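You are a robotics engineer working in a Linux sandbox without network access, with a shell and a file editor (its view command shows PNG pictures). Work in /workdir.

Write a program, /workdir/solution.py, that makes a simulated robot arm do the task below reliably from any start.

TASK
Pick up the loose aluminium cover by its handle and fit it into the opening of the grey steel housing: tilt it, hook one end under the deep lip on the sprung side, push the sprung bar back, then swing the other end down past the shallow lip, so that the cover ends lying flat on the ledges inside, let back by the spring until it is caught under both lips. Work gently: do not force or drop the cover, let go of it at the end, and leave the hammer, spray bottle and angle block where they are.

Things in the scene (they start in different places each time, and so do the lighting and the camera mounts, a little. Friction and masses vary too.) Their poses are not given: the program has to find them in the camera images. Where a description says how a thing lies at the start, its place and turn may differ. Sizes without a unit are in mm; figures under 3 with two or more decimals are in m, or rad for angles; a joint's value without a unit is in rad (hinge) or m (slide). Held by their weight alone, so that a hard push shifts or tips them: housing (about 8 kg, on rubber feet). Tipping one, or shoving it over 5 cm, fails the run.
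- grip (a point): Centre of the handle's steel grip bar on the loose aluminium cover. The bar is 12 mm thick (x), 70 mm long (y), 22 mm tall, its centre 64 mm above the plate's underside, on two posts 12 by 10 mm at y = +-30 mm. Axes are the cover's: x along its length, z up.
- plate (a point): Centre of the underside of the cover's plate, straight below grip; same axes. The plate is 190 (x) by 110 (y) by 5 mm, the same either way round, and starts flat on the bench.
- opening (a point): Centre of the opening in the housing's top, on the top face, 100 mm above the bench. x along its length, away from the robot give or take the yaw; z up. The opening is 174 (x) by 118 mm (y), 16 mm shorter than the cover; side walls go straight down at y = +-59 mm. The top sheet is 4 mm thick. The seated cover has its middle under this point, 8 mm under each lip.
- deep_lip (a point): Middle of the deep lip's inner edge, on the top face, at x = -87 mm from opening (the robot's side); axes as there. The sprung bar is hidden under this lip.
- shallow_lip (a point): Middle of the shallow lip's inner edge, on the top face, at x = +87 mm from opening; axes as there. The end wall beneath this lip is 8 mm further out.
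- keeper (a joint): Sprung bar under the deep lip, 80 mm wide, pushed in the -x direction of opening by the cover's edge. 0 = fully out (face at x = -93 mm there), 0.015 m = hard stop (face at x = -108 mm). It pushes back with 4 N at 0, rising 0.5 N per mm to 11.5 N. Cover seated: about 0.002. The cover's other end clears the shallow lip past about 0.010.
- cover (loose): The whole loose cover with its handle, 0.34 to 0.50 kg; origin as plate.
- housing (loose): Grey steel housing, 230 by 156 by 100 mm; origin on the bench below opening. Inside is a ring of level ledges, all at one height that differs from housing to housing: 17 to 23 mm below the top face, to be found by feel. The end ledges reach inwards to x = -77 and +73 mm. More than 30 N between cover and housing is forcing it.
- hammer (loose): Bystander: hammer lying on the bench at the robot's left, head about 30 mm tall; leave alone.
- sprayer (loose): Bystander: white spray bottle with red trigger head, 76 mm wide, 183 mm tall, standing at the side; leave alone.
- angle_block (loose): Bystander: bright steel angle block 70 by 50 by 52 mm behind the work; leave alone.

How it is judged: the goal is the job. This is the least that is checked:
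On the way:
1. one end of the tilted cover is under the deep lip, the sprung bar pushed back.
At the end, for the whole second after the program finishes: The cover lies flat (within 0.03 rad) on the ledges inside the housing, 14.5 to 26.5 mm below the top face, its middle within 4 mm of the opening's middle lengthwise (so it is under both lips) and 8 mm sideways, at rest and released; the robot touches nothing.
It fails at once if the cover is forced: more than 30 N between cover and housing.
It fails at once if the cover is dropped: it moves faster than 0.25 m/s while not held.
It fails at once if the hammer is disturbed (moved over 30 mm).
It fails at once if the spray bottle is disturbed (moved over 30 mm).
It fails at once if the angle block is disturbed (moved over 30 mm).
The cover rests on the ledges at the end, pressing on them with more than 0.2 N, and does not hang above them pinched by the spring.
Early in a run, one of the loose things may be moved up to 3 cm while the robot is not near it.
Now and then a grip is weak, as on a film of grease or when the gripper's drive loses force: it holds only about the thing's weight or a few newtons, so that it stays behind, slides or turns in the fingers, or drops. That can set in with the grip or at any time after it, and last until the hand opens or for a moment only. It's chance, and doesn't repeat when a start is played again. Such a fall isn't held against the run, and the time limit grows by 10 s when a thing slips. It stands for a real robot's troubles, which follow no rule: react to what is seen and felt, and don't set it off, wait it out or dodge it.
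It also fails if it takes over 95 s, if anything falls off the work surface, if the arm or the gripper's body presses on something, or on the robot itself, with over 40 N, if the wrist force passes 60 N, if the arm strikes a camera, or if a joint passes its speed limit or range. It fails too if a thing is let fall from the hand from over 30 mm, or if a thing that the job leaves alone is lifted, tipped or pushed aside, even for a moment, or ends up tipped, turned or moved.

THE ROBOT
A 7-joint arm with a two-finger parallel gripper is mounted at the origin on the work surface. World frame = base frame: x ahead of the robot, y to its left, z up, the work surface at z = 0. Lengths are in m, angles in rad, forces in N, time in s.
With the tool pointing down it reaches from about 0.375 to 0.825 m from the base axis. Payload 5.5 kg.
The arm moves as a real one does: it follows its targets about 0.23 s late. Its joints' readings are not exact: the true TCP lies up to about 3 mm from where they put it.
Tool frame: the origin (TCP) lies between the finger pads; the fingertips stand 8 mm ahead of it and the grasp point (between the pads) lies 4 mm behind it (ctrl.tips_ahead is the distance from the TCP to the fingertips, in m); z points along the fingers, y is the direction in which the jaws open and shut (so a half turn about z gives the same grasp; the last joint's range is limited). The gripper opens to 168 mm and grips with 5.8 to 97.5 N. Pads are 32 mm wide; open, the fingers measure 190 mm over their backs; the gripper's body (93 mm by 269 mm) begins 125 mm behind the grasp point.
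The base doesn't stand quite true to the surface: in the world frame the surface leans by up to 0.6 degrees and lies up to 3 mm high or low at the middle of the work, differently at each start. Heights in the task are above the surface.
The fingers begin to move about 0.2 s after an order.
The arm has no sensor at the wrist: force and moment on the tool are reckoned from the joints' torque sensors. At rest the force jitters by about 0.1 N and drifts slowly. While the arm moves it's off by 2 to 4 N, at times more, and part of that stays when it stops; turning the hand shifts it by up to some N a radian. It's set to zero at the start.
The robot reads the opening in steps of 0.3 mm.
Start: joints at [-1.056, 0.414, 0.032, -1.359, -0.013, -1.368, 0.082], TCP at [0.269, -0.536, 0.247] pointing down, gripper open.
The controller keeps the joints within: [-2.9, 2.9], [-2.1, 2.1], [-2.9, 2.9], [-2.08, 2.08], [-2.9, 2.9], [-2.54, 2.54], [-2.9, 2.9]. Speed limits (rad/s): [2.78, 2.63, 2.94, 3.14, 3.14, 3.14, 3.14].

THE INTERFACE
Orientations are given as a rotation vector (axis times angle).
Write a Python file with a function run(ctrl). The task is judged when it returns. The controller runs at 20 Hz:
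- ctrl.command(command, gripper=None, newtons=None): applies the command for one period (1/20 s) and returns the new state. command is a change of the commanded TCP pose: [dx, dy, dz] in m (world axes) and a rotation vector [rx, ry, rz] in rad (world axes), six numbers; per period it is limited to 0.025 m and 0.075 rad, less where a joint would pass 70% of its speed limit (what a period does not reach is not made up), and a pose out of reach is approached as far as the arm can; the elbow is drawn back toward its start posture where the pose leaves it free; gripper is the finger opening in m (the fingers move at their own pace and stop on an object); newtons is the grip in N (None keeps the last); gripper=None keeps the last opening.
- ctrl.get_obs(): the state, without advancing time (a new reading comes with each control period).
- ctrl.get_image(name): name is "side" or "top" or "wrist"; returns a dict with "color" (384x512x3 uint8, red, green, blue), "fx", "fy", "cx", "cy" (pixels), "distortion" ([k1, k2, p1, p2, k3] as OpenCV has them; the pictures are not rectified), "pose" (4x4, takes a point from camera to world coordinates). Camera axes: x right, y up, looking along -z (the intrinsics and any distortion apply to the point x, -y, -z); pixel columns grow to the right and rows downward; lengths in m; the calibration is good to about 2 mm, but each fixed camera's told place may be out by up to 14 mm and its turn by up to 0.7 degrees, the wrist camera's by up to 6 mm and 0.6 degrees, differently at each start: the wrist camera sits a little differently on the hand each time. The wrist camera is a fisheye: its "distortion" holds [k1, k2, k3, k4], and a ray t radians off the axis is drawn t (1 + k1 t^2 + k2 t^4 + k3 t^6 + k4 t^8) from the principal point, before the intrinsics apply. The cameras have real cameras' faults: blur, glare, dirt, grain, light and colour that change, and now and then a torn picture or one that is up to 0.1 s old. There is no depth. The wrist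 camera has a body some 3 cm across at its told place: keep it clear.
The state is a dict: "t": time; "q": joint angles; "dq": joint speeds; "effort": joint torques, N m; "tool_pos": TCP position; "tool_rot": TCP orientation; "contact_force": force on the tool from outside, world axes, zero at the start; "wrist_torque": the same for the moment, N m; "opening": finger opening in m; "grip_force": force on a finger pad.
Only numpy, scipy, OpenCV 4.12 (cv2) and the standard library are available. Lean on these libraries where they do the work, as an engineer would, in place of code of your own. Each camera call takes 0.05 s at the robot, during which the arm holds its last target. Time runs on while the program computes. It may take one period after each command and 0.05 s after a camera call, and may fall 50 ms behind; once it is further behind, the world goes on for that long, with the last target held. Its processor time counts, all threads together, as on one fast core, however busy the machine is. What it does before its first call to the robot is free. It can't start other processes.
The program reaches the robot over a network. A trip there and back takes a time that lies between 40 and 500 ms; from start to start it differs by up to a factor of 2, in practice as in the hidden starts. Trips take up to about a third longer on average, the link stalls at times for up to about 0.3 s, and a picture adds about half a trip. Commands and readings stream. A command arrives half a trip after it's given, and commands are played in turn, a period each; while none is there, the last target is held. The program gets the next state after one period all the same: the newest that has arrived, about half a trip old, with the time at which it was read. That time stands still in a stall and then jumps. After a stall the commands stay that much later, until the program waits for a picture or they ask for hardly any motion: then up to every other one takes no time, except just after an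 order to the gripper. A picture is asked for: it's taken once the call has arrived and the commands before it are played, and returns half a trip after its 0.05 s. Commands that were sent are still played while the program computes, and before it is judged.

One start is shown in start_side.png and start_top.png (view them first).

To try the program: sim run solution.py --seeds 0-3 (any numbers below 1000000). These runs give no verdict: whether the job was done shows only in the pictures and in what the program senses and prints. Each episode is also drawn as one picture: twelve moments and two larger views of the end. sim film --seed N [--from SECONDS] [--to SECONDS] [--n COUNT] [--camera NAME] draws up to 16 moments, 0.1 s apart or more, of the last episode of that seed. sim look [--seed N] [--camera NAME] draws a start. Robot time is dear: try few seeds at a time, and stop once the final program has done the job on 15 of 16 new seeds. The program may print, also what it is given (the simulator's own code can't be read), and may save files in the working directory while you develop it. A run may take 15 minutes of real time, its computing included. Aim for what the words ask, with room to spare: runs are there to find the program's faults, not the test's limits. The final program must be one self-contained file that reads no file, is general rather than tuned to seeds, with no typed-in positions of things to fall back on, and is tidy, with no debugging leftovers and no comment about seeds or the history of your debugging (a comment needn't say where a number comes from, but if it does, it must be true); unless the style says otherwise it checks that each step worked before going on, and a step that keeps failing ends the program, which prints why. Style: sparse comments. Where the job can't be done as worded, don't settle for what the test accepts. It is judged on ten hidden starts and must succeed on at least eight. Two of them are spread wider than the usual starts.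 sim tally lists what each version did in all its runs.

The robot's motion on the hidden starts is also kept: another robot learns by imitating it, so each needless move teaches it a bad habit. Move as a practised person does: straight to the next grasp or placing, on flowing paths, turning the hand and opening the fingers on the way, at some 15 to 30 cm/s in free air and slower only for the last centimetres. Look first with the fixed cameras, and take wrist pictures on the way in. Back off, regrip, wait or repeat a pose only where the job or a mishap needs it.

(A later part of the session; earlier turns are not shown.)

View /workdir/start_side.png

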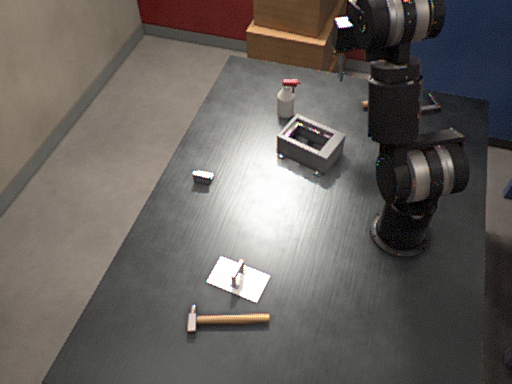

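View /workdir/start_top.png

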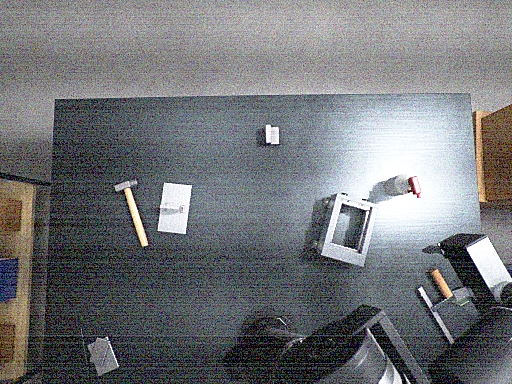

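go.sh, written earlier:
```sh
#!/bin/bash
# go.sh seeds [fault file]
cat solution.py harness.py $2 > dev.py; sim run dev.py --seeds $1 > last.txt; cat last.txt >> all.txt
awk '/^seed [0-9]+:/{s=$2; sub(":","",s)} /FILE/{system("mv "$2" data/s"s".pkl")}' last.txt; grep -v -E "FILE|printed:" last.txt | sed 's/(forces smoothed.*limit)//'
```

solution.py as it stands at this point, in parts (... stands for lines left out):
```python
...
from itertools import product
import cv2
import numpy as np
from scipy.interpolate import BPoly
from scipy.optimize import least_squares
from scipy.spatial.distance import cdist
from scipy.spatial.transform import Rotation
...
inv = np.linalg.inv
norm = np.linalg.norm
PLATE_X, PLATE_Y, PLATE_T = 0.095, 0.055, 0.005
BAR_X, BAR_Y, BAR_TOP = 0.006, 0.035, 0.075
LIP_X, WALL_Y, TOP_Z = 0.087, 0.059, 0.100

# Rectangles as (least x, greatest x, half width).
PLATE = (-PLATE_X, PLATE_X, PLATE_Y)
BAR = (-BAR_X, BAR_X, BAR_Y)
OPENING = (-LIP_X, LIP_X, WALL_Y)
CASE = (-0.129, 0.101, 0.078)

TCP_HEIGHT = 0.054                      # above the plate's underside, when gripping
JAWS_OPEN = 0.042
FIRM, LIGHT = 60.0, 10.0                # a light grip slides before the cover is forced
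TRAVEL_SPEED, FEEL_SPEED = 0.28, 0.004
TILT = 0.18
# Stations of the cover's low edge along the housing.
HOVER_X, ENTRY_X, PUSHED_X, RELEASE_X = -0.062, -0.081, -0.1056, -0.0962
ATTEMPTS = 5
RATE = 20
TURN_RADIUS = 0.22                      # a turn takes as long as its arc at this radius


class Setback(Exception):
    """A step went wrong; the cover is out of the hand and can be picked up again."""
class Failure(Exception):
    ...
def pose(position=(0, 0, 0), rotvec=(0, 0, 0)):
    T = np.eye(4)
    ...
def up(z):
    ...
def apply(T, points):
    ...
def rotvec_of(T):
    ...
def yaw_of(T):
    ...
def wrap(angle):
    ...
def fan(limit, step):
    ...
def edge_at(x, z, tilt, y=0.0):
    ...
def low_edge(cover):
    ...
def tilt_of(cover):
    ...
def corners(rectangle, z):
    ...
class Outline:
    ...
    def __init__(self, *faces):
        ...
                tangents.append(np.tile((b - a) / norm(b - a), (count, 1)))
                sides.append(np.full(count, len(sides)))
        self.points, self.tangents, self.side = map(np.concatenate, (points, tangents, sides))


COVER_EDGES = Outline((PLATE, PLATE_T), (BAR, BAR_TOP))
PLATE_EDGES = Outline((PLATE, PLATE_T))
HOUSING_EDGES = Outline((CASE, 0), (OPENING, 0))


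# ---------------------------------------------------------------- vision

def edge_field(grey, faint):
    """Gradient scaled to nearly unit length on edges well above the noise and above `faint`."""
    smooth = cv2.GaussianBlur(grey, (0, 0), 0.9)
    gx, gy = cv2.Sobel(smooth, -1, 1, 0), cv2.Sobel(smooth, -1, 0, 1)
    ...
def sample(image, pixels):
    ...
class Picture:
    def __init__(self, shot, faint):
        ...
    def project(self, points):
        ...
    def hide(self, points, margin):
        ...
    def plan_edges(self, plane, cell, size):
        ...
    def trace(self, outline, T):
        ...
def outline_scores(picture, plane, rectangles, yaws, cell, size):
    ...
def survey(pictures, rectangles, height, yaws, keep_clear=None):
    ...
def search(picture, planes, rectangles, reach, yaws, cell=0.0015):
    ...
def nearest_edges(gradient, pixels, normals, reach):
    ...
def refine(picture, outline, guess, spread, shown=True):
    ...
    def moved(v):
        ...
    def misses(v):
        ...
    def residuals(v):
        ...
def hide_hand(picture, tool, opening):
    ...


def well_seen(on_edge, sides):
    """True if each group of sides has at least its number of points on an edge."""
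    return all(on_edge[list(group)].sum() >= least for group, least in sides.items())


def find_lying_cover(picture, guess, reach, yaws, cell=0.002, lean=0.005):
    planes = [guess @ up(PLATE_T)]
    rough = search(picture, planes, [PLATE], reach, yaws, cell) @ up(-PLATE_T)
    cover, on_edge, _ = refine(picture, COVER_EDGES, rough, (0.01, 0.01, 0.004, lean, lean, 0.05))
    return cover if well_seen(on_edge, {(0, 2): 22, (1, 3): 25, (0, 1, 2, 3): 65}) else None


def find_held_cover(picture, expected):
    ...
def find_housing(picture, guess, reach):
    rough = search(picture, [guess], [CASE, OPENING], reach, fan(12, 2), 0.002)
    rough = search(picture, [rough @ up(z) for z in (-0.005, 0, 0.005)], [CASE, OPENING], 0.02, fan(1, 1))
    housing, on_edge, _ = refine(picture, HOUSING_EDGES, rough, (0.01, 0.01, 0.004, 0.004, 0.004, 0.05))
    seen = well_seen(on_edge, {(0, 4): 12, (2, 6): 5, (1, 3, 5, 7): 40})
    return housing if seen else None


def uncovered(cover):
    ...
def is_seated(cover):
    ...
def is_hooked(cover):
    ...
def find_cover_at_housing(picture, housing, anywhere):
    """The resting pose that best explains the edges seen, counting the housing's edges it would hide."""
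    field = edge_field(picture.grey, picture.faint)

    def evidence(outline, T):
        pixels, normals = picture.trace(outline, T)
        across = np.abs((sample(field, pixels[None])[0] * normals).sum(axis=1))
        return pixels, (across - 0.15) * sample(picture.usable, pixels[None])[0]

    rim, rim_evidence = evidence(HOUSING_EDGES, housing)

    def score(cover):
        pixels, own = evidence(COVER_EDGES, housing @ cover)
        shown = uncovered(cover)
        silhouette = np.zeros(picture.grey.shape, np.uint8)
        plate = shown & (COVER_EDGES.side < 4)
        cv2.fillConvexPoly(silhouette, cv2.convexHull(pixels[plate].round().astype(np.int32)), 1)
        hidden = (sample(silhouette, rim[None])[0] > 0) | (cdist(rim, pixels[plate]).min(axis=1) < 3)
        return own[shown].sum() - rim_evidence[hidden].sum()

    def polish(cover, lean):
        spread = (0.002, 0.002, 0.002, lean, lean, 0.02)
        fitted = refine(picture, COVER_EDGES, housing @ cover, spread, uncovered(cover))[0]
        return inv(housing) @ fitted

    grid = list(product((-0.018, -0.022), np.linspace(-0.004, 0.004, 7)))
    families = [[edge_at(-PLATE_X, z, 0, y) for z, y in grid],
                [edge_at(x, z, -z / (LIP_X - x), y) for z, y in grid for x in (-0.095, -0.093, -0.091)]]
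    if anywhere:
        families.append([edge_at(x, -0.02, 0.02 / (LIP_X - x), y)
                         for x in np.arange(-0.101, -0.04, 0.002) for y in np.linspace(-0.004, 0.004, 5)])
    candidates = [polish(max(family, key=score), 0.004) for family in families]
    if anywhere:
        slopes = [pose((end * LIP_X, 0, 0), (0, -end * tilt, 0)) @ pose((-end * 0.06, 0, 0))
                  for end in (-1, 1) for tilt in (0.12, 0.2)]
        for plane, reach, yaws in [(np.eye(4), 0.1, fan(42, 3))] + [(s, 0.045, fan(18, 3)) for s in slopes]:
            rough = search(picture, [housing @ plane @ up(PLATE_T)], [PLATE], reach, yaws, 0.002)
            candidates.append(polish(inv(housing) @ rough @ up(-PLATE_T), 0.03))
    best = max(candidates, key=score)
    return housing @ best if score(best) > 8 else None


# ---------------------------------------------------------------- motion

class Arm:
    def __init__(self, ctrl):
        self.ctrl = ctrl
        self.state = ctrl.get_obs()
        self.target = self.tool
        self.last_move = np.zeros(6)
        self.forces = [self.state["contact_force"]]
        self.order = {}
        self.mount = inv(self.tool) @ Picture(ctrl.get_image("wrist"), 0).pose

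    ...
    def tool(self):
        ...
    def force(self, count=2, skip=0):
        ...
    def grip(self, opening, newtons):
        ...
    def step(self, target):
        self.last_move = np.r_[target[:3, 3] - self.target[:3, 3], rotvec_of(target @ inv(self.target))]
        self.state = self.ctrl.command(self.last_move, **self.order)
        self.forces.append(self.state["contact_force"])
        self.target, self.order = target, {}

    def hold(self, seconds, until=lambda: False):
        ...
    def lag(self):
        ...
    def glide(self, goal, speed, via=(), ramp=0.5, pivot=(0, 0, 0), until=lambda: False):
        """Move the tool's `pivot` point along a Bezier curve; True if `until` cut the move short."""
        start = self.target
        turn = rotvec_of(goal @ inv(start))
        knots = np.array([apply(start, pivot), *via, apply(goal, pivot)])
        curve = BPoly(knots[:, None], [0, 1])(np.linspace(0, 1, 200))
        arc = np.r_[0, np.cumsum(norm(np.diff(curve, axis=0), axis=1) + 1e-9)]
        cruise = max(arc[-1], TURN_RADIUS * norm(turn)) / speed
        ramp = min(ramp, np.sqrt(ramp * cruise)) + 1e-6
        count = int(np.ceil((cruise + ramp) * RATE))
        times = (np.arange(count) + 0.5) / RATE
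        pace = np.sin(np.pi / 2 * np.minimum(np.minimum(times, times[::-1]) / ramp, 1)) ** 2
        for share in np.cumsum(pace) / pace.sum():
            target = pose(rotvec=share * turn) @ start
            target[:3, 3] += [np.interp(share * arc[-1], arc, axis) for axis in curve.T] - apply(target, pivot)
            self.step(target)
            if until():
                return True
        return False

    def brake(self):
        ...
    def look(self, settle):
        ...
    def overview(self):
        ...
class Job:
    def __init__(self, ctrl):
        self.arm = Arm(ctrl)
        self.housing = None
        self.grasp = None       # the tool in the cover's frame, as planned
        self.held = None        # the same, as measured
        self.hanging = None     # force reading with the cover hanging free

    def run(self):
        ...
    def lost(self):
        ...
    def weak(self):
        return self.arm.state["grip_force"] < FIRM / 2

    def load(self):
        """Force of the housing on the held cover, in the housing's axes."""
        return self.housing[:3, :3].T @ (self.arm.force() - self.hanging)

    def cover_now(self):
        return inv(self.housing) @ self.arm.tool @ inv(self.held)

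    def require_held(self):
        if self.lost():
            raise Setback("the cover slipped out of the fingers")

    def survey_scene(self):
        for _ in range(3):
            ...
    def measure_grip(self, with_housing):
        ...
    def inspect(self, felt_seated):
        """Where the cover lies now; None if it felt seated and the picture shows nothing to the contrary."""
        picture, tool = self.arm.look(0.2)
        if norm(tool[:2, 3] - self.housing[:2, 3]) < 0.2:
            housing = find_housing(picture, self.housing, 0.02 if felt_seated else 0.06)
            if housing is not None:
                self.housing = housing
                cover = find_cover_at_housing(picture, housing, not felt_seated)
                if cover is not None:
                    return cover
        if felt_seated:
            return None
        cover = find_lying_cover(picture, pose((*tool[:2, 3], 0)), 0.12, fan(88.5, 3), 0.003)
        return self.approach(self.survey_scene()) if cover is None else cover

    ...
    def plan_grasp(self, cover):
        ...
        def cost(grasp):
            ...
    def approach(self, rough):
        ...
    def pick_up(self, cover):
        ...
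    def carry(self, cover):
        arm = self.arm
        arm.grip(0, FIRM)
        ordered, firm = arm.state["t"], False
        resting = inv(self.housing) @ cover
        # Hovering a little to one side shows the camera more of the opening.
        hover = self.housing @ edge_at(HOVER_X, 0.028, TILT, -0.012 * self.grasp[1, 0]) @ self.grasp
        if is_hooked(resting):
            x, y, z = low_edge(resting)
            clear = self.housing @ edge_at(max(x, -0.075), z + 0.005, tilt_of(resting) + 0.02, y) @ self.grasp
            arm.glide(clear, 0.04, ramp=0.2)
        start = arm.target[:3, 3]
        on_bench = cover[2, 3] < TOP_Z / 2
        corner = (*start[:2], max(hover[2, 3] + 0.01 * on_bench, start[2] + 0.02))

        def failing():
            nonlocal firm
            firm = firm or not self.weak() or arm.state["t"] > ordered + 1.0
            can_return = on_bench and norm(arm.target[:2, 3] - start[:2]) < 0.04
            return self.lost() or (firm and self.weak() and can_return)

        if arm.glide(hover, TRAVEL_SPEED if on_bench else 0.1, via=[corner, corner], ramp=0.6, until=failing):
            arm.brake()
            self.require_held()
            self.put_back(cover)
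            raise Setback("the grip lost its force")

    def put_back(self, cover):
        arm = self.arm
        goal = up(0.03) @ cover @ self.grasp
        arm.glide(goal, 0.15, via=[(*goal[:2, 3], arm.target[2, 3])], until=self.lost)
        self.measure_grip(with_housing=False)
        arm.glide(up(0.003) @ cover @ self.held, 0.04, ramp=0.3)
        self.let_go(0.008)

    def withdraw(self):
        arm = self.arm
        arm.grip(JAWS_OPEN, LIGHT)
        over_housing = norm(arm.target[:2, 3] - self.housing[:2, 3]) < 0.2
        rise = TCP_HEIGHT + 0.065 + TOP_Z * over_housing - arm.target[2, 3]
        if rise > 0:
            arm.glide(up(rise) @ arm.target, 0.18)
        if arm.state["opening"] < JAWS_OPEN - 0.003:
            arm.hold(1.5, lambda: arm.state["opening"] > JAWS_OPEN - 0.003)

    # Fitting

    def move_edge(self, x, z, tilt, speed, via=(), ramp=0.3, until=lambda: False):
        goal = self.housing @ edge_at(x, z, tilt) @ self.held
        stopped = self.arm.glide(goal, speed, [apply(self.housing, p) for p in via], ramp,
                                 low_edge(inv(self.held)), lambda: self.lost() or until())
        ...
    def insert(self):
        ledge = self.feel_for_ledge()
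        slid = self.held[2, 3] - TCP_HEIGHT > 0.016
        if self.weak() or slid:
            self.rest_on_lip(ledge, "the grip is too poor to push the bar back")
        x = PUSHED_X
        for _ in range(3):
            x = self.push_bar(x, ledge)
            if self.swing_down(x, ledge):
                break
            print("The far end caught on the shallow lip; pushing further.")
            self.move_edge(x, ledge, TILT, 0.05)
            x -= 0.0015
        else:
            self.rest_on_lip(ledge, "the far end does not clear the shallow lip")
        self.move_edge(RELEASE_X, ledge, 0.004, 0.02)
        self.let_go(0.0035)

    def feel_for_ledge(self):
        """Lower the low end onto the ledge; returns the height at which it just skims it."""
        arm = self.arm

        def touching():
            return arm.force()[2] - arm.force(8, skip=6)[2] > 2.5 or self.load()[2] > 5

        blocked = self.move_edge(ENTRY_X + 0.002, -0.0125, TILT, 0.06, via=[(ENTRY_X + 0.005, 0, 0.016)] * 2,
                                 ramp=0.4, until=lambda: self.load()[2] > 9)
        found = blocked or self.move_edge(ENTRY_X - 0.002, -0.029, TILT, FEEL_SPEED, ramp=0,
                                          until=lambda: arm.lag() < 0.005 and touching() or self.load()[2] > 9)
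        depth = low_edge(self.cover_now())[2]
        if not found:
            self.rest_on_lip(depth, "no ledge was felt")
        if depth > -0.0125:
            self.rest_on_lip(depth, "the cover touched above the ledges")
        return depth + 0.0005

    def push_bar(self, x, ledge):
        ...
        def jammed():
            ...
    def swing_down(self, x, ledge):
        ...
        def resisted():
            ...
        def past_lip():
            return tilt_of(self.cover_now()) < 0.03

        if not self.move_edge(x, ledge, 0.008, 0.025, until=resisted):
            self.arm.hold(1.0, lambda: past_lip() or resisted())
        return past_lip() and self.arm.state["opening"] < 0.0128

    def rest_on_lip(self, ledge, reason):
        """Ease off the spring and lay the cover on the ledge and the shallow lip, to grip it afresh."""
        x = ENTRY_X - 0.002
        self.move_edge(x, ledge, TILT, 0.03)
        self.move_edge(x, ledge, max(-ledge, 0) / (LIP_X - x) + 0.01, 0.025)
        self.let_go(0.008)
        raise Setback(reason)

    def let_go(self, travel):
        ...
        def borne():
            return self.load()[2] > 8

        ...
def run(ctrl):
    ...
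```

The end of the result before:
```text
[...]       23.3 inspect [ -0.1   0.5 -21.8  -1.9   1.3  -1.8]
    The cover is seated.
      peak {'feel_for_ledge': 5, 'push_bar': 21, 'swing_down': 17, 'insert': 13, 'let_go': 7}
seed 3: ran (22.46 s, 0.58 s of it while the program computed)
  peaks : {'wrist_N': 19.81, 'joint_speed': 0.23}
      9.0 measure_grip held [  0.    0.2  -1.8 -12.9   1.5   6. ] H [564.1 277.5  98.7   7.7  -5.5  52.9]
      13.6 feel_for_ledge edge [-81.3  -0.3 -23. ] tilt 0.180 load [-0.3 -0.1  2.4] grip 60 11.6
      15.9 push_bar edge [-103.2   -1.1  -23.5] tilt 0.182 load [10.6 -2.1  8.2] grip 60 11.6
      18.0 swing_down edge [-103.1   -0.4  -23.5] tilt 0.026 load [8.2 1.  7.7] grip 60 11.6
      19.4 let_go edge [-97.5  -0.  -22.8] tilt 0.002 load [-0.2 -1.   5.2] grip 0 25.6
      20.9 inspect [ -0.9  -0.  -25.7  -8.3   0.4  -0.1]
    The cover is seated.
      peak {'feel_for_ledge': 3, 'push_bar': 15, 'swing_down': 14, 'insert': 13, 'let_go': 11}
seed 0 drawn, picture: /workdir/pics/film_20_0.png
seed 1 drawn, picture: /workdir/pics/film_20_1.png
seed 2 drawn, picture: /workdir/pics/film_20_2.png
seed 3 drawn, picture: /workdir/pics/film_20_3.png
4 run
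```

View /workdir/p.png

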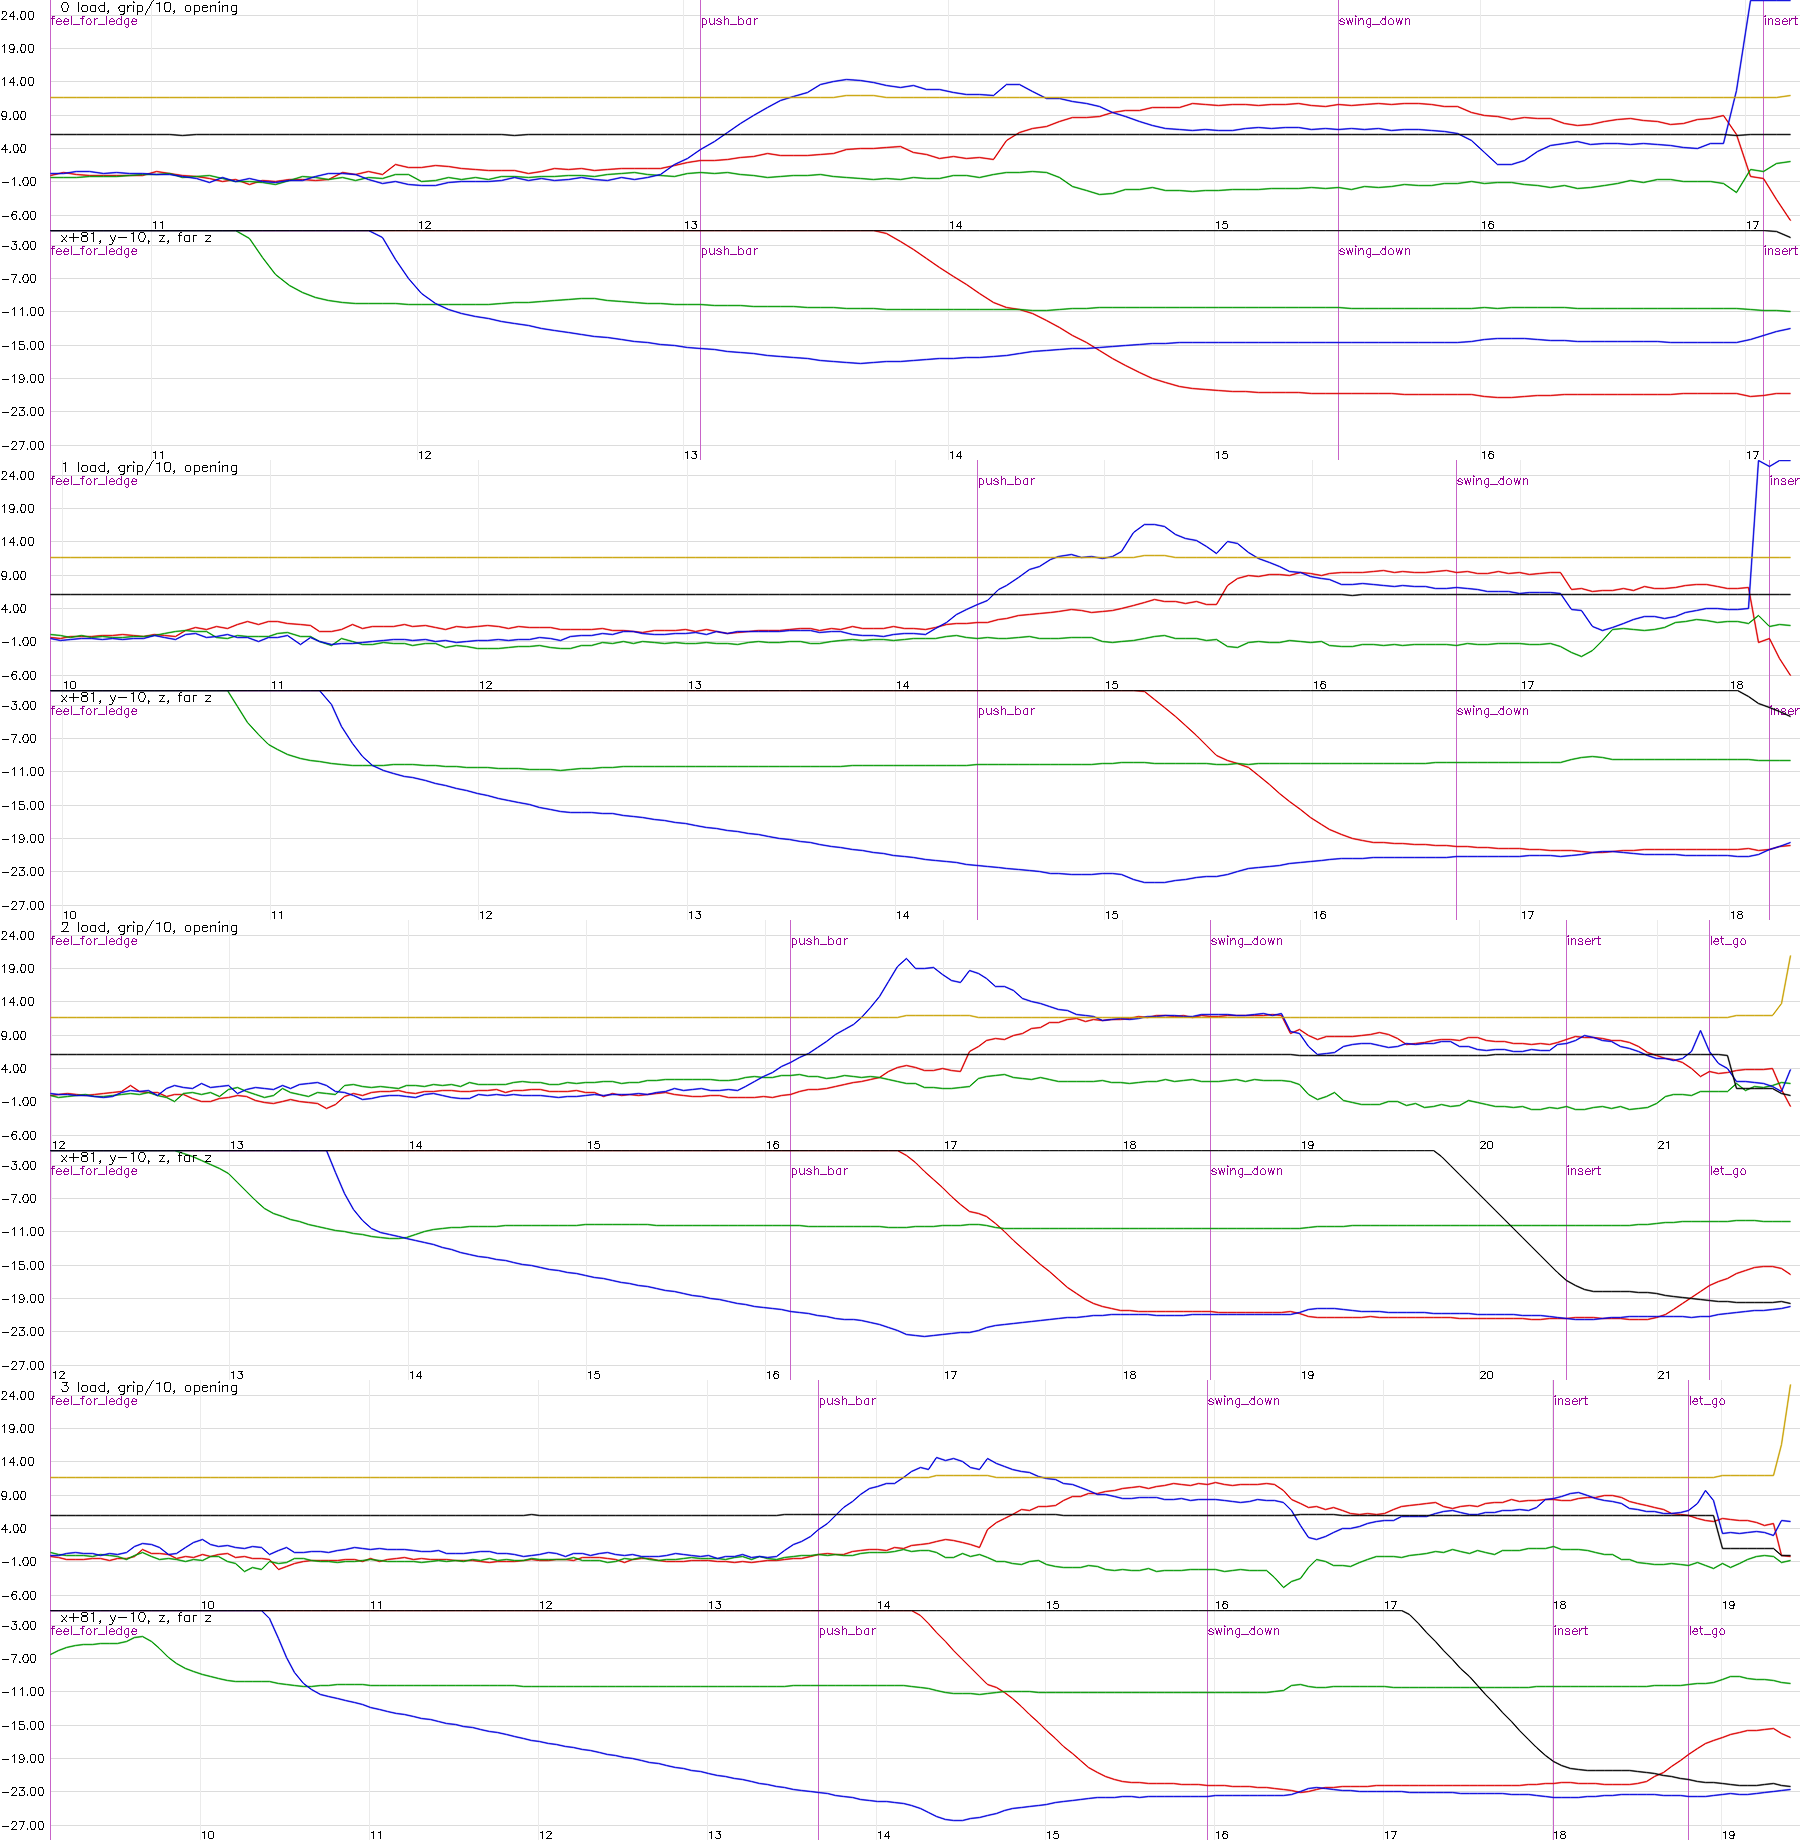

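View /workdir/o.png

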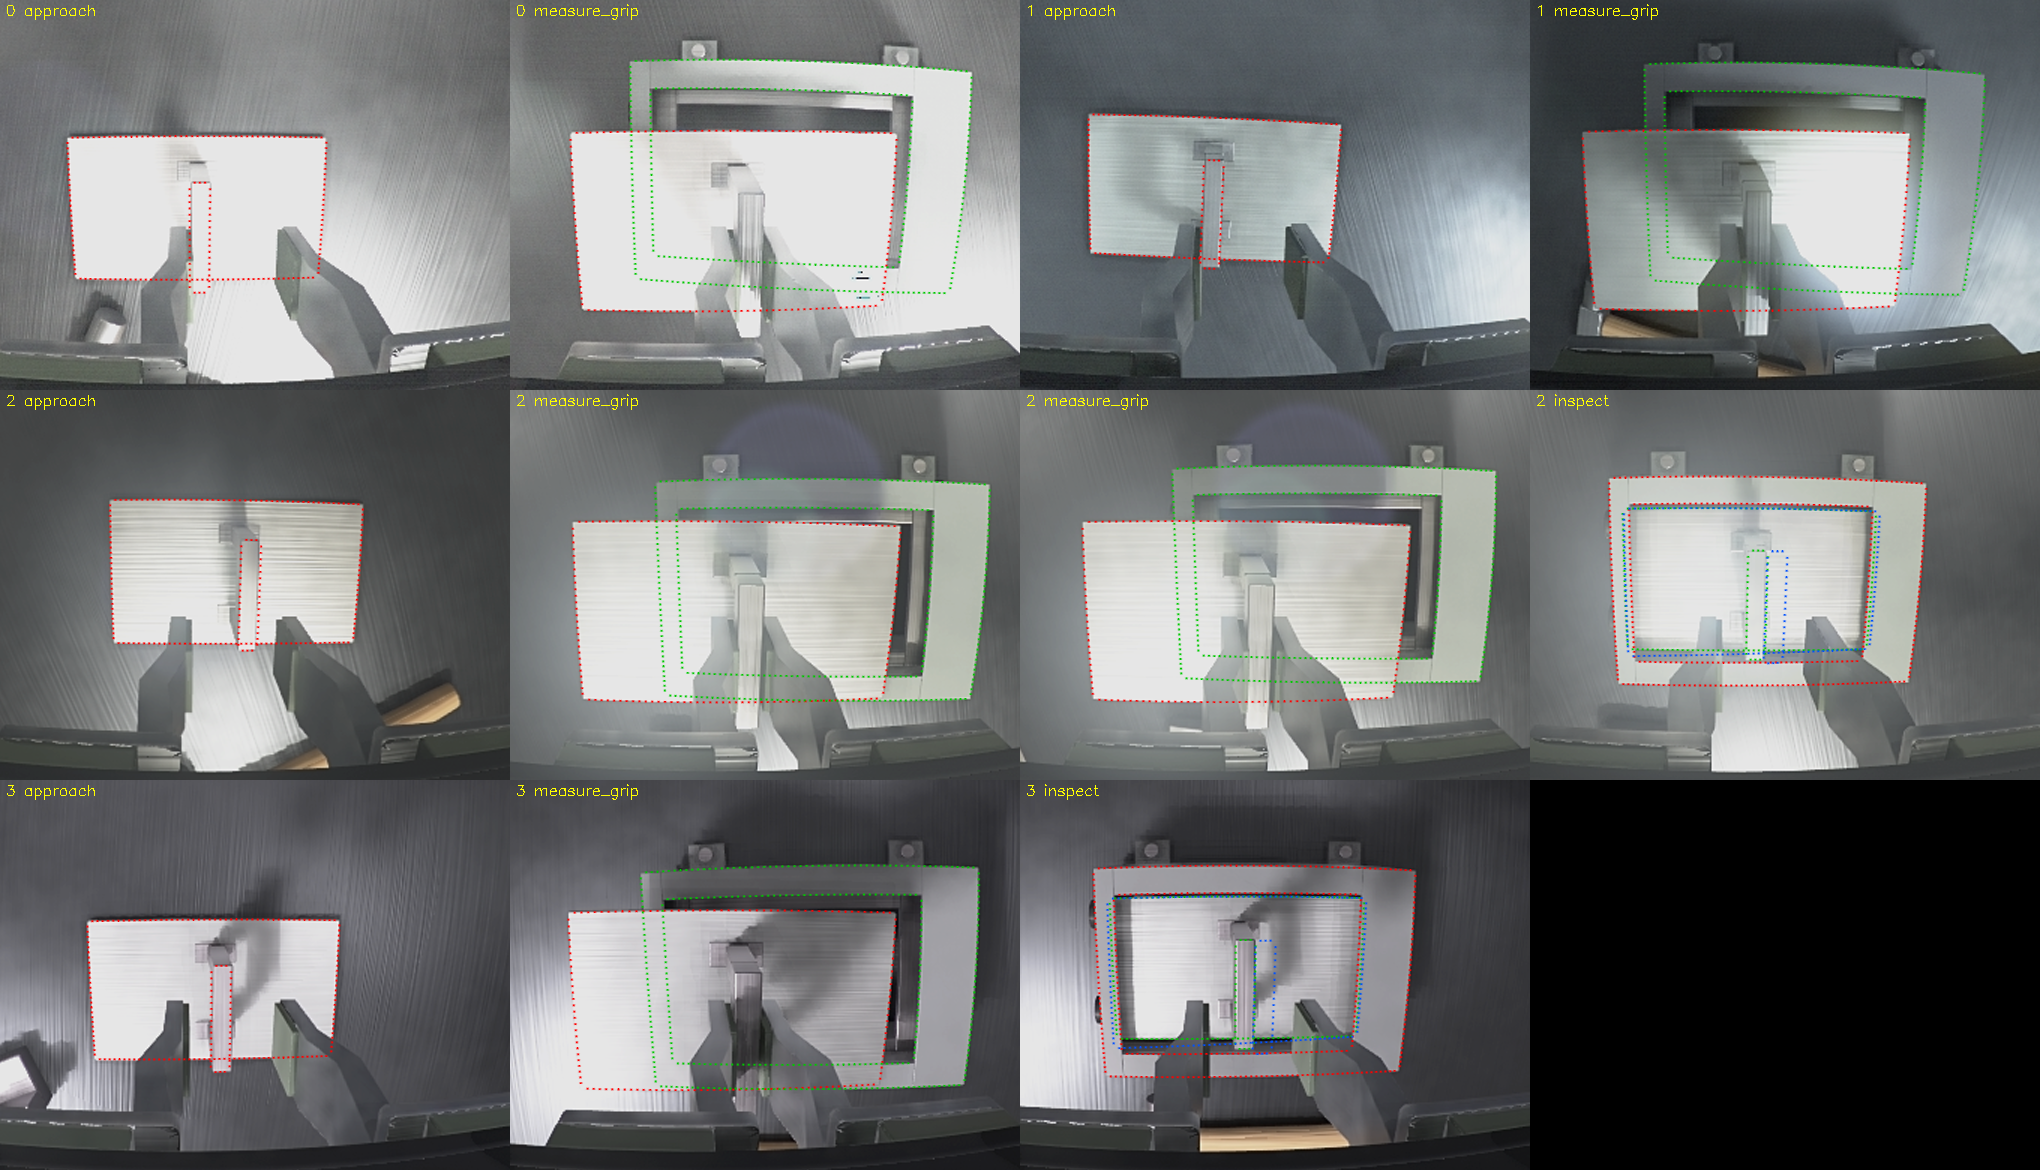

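```bash
cd /workdir; cat > ed.py <<'E'
class Ed:
    def __init__(s): s.s=open('solution.py').read()
    def rep(s,a,b):
        assert s.s.count(a)==1,(s.s.count(a),a); s.s=s.s.replace(a,b)
    def span(s,a,b,new):
        i=s.s.index(a); j=s.s.index(b,i); s.s=s.s[:i]+new+s.s[j:]
    def save(s): open('solution.py','w').write(s.s)
E
python3 - <<'E'
from ed import *
e=Ed()
e.rep("-0.062, -0.081, -0.1056, -0.0962\n","-0.062, -0.081, -0.1063, -0.0973\nARM_GIVE = 0.004                        # how far the arm yields to the compressed spring\n")
e.rep("CASE = (-0.129, 0.101, 0.078)\n","CASE = (-0.129, 0.101, 0.078)\nLEDGES = (-0.077, 0.073, 0.0485)\n")
e.rep("(OPENING, 0))\n","(OPENING, 0))\nLEDGE_EDGES = Outline((LEDGES, 0))\n")
e.rep('''    rim, rim_evidence = evidence(HOUSING_EDGES, housing)
''','''    rim, rim_evidence = evidence(HOUSING_EDGES, housing)
    ledges, ledge_evidence = max((evidence(LEDGE_EDGES, housing @ up(-depth))
                                  for depth in np.arange(0.016, 0.025, 0.001)), key=lambda e: e[1].sum())

    def behind(points, hull):
        silhouette = np.zeros(picture.grey.shape, np.uint8)
        cv2.fillConvexPoly(silhouette, cv2.convexHull(hull.round().astype(np.int32)), 1)
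        return (sample(silhouette, points[None])[0] > 0) | (cdist(points, hull).min(axis=1) < 3)
''')
e.span('''        silhouette = np.zeros(picture.grey.shape, np.uint8)
        plate =''',"    def polish",'''        plate = COVER_EDGES.side < 4
        return (own[shown].sum() - rim_evidence[behind(rim, pixels[plate & shown])].sum()
                - ledge_evidence[behind(ledges, pixels[plate])].clip(0).sum())

''')
e.rep("class Arm:",'''def progress(distance, speed, ramp):
    """Share of a move done after each period, with smooth ramps of at most `ramp` seconds."""
    cruise = distance / speed
    ramp = min(ramp, np.sqrt(ramp * cruise)) + 1e-6
    times = (np.arange(np.ceil((cruise + ramp) * RATE)) + 0.5) / RATE
    pace = np.sin(np.pi / 2 * np.minimum(np.minimum(times, times[::-1]) / ramp, 1)) ** 2
    return np.cumsum(pace) / pace.sum()


class Arm:''')
e.span("        cruise = max(arc","            target = pose(rotvec=share * turn)","        for share in progress(max(arc[-1], TURN_RADIUS * norm(turn)), speed, ramp):\n")
e.rep("-0.012 * self.grasp[1, 0]","-0.022 * self.grasp[1, 0]")
e.span("        x = PUSHED_X\n","    def feel_for_ledge",'''        self.push_bar(ledge)
        self.swing_down(ledge)
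        self.move_edge(RELEASE_X, ledge, 0.002, 0.025)
        self.let_go(0.003)

''')
e.rep("ENTRY_X + 0.002, -0.0125,","ENTRY_X + 0.002, -0.012,")
e.span("        if depth > -0.0125","    def rest_on_lip",'''        arm.step(up(depth + 0.002 - low_edge(self.cover_at(arm.target))[2]) @ arm.target)
        if depth > -0.01:
            self.rest_on_lip(depth + 0.002, "the cover touched above the ledges")
        return depth + 0.0012

    def bar_is_back(self):
        x = low_edge(self.cover_now())[0]
        return x < PUSHED_X + 0.002 or (x < PUSHED_X + 0.005 and self.load()[0] > 15)

    def push_bar(self, ledge):
        def stopped():
            return self.load()[0] > 17 or self.weak()

        for extra in (0, 0.002):
            if not self.move_edge(PUSHED_X - ARM_GIVE - extra, ledge, TILT, 0.025, ramp=0.4, until=stopped):
                self.arm.hold(1.0, lambda: self.bar_is_back() or stopped())
            if self.bar_is_back() or stopped():
                break
        if self.weak():
            self.rest_on_lip(ledge, "the grip lost its force")
        if not self.bar_is_back():
            self.rest_on_lip(ledge, "the cover jammed under the deep lip")
        if self.load()[0] < 4.5:
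            self.rest_on_lip(ledge, "the sprung bar was not felt")

    def swing_down(self, ledge):
        """Pivot about the low edge, trimming the push so the bar stays back but off its stop."""
        arm = self.arm
        x = low_edge(self.cover_at(arm.target))[0]
        before = self.load()[2]

        def caught():
            return self.load()[2] - before > 8

        def past_lip():
            return tilt_of(self.cover_now()) < 0.035

        for share in progress(TURN_RADIUS * TILT, 0.025, 0.3):
            excess = PUSHED_X - low_edge(self.cover_now())[0]
            x += 0.8 * np.clip(max(excess, 0.0004 * (self.load()[0] - 14)), -0.002, 0.002) / RATE
            arm.step(self.housing @ edge_at(x, ledge, TILT + share * (0.006 - TILT)) @ self.held)
            self.require_held()
            if caught():
                break
        else:
            if not past_lip():
                arm.hold(1.0, lambda: past_lip() or caught())
        if tilt_of(self.cover_now()) > 0.045:
            self.move_edge(x, ledge, TILT, 0.08, ramp=0)
            self.rest_on_lip(ledge, "the far end caught on the shallow lip")

''')
e.rep('''    def cover_now(self):
        return inv(self.housing) @ self.arm.tool @ inv(self.held)
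''','''    def cover_at(self, tool):
        return inv(self.housing) @ tool @ inv(self.held)

    def cover_now(self):
        return self.cover_at(self.arm.tool)
''')
e.rep("return self.load()[2] > 8\n","return self.weak() and self.load()[2] > 7\n")
e.rep('''        if self.lost():
            raise Setback''','''        if self.lost():
            self.lost_at = self.arm.last_gripping
            raise Setback''')
e.rep("        self.hanging = None ","        self.lost_at = None     # where the tool was when the cover slipped out\n        self.hanging = None ")
e.rep("        self.order = {}\n        self.mount","        self.last_gripping = self.state[\"tool_pos\"]\n        self.order = {}\n        self.mount")
e.rep('''        self.target, self.order = target, {}
''','''        if self.state["opening"] > BAR_X:
            self.last_gripping = self.state["tool_pos"]
        self.target, self.order = target, {}
''')
e.span("    def withdraw","        if arm.state[\"opening\"] < JAWS",'''    def withdraw(self):
        """Rise with open fingers to a viewpoint above the place where the cover was left."""
        arm = self.arm
        arm.grip(JAWS_OPEN, LIGHT)
        start = arm.target[:3, 3]
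        place = (start if self.lost_at is None else self.lost_at)[:2]
        self.lost_at = None
        height = TCP_HEIGHT + 0.065 + TOP_Z * (self.over_housing(start) or self.over_housing(place))
        goal = pose((*place, height), (0, 0, yaw_of(arm.target))) @ pose(rotvec=(np.pi, 0, 0))
        arm.glide(goal, 0.18, via=[(*start[:2], max(height, start[2]))])
''')
e.rep("    def require_held",'''    def over_housing(self, position):
        return norm(position[:2] - self.housing[:2, 3]) < 0.17

    def require_held''')
e.span("        if norm(tool[:2, 3] - self.housing","        return self.approach(self.survey",'''        if self.over_housing(tool[:3, 3]):
            housing = find_housing(picture, self.housing, 0.015 if felt_seated else 0.06)
            if housing is not None:
                self.housing = housing
            cover = find_cover_at_housing(picture, self.housing, not felt_seated)
            if cover is not None or felt_seated:
                return cover
        picture.hide(apply(self.housing, np.r_[corners(CASE, 0), corners(CASE, -TOP_Z)]), 1)
        cover = find_lying_cover(picture, pose((*tool[:2, 3], 0)), 0.1, fan(88.5, 3), 0.003)
''')
e.rep("cell=0.002, lean=0.005):\n    planes = [guess @ up(PLATE_T)]\n    rough = search(picture, planes,","cell=0.002):\n    rough = search(picture, [guess @ up(PLATE_T)],")
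e.rep("0.004, lean, lean, 0.05)","0.004, 0.004, 0.004, 0.05)")
e.save()
E
./go.sh 0-1;  ./go.sh 4-5; python3 show.py f 0 1 4 5
```

View /workdir/p.png

```text
seed 0: ran (22.38 s, 0.58 s of it while the program computed)
  peaks : {'wrist_N': 14.16, 'joint_speed': 0.22}
      10.5 measure_grip held [-0.   0.7 -1.8  9.8  1.2  4.7] H [ 495.4 -213.1   99.7    0.4   -6.3 -281.3]
      13.3 feel_for_ledge edge [-79.5  -0.3 -15.4] tilt 0.180 load [ 1.6 -0.3  3.5] grip 60 11.6
      15.0 push_bar edge [-104.7    0.   -12.6] tilt 0.184 load [10.2 -1.5  1.3] grip 60 11.6
      17.0 swing_down edge [-106.4   -0.1  -12.6] tilt 0.035 load [ 9.6 -0.9 -0.5] grip 60 11.6
      19.4 let_go edge [-96.9  -0.3 -15.2] tilt 0.002 load [ 1.6 -1.4  1.6] grip 0 19.5
      20.9 inspect [  0.6   0.5 -20.4   1.    1.4  -1.9]
    The cover is seated.
      peak {'feel_for_ledge': 4, 'push_bar': 10, 'swing_down': 11, 'insert': 10, 'let_go': 8}
seed 1: ran (24.08 s, 0.59 s of it while the program computed)
  peaks : {'wrist_N': 14.32, 'joint_speed': 0.31}
      9.8 measure_grip held [ 0.   0.2 -1.4  6.3  3.5  0.6] H [548.3 270.9  98.    3.8  -8.2 278.5]
      14.6 feel_for_ledge edge [-80.4  -0.1 -21.9] tilt 0.182 load [1.6 0.  3.9] grip 60 11.6
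      16.3 push_bar edge [-104.8   -0.5  -19. ] tilt 0.183 load [ 9.7 -0.1  1. ] grip 60 11.6
      18.4 swing_down edge [-106.4    0.   -18.5] tilt 0.033 load [ 9.6  0.9 -0.1] grip 60 11.6
      20.9 let_go edge [-97.7   1.2 -20.2] tilt 0.006 load [ 0.8 -2.1  1.4] grip 0 21.0
      22.5 inspect [  0.2   1.  -26.6  -1.8   0.6  -4.7]
    The cover is seated.
      peak {'feel_for_ledge': 5, 'push_bar': 11, 'swing_down': 11, 'insert': 10, 'let_go': 8}
seed 0 drawn, picture: /workdir/pics/film_22_0.png
seed 1 drawn, picture: /workdir/pics/film_22_1.png
2 run
seed 4: ran (25.41 s, 0.53 s of it while the program computed)
  peaks : {'wrist_N': 13.16, 'joint_speed': 0.27}
      11.3 measure_grip held [ -0.    1.3  -1.4 -11.    1.6   6.5] H [ 493.6 -194.    96.9    4.    -1.6 -242.3]
      15.8 feel_for_ledge edge [-80.8  -0.3 -21.1] tilt 0.181 load [ 2.1 -0.2  5.4] grip 60 11.6
      17.6 push_bar edge [-104.9   -0.1  -17.9] tilt 0.185 load [12.5  0.1  7.9] grip 60 11.6
      19.8 swing_down edge [-107.    -0.6  -18.1] tilt 0.034 load [9.2 0.3 5.6] grip 60 11.6
      22.2 let_go edge [-97.3  -0.3 -22.2] tilt 0.001 load [-0.2  0.1  7.2] grip 0 19.2
      23.9 inspect [ -0.6  -0.3 -25.1  -5.1   0.8  -0.6]
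    The cover is seated.
      peak {'feel_for_ledge': 6, 'push_bar': 15, 'swing_down': 16, 'insert': 11, 'let_go': 9}
seed 5: ran (22.87 s, 0.64 s of it while the program computed)
  peaks : {'wrist_N': 12.96, 'joint_speed': 0.31}
      9.5 measure_grip held [-0.   0.1  0.9  1.9  0.4 -5.4] H [ 577.3  149.9   96.1   10.8   -3.5 -128.6]
      13.4 feel_for_ledge edge [-80.4  -0.3 -18.9] tilt 0.180 load [ 0.2 -1.   2.2] grip 60 11.6
      15.2 push_bar edge [-104.9   -0.4  -16.1] tilt 0.181 load [ 9.  -1.8  2.5] grip 60 11.6
      17.2 swing_down edge [-106.5   -0.2  -15.5] tilt 0.035 load [ 8.7 -0.   1.1] grip 60 11.6
      19.6 let_go edge [-98.1   0.7 -17.3] tilt 0.004 load [ 0.2 -1.1  3. ] grip 0 25.6
      21.3 inspect [ -0.5  -0.  -18.8  -0.2   1.7  -4.4]
    The cover is seated.
      peak {'feel_for_ledge': 3, 'push_bar': 10, 'swing_down': 12, 'insert': 9, 'let_go': 7}
seed 4 drawn, picture: /workdir/pics/film_24_4.png
seed 5 drawn, picture: /workdir/pics/film_24_5.png
2 run
```

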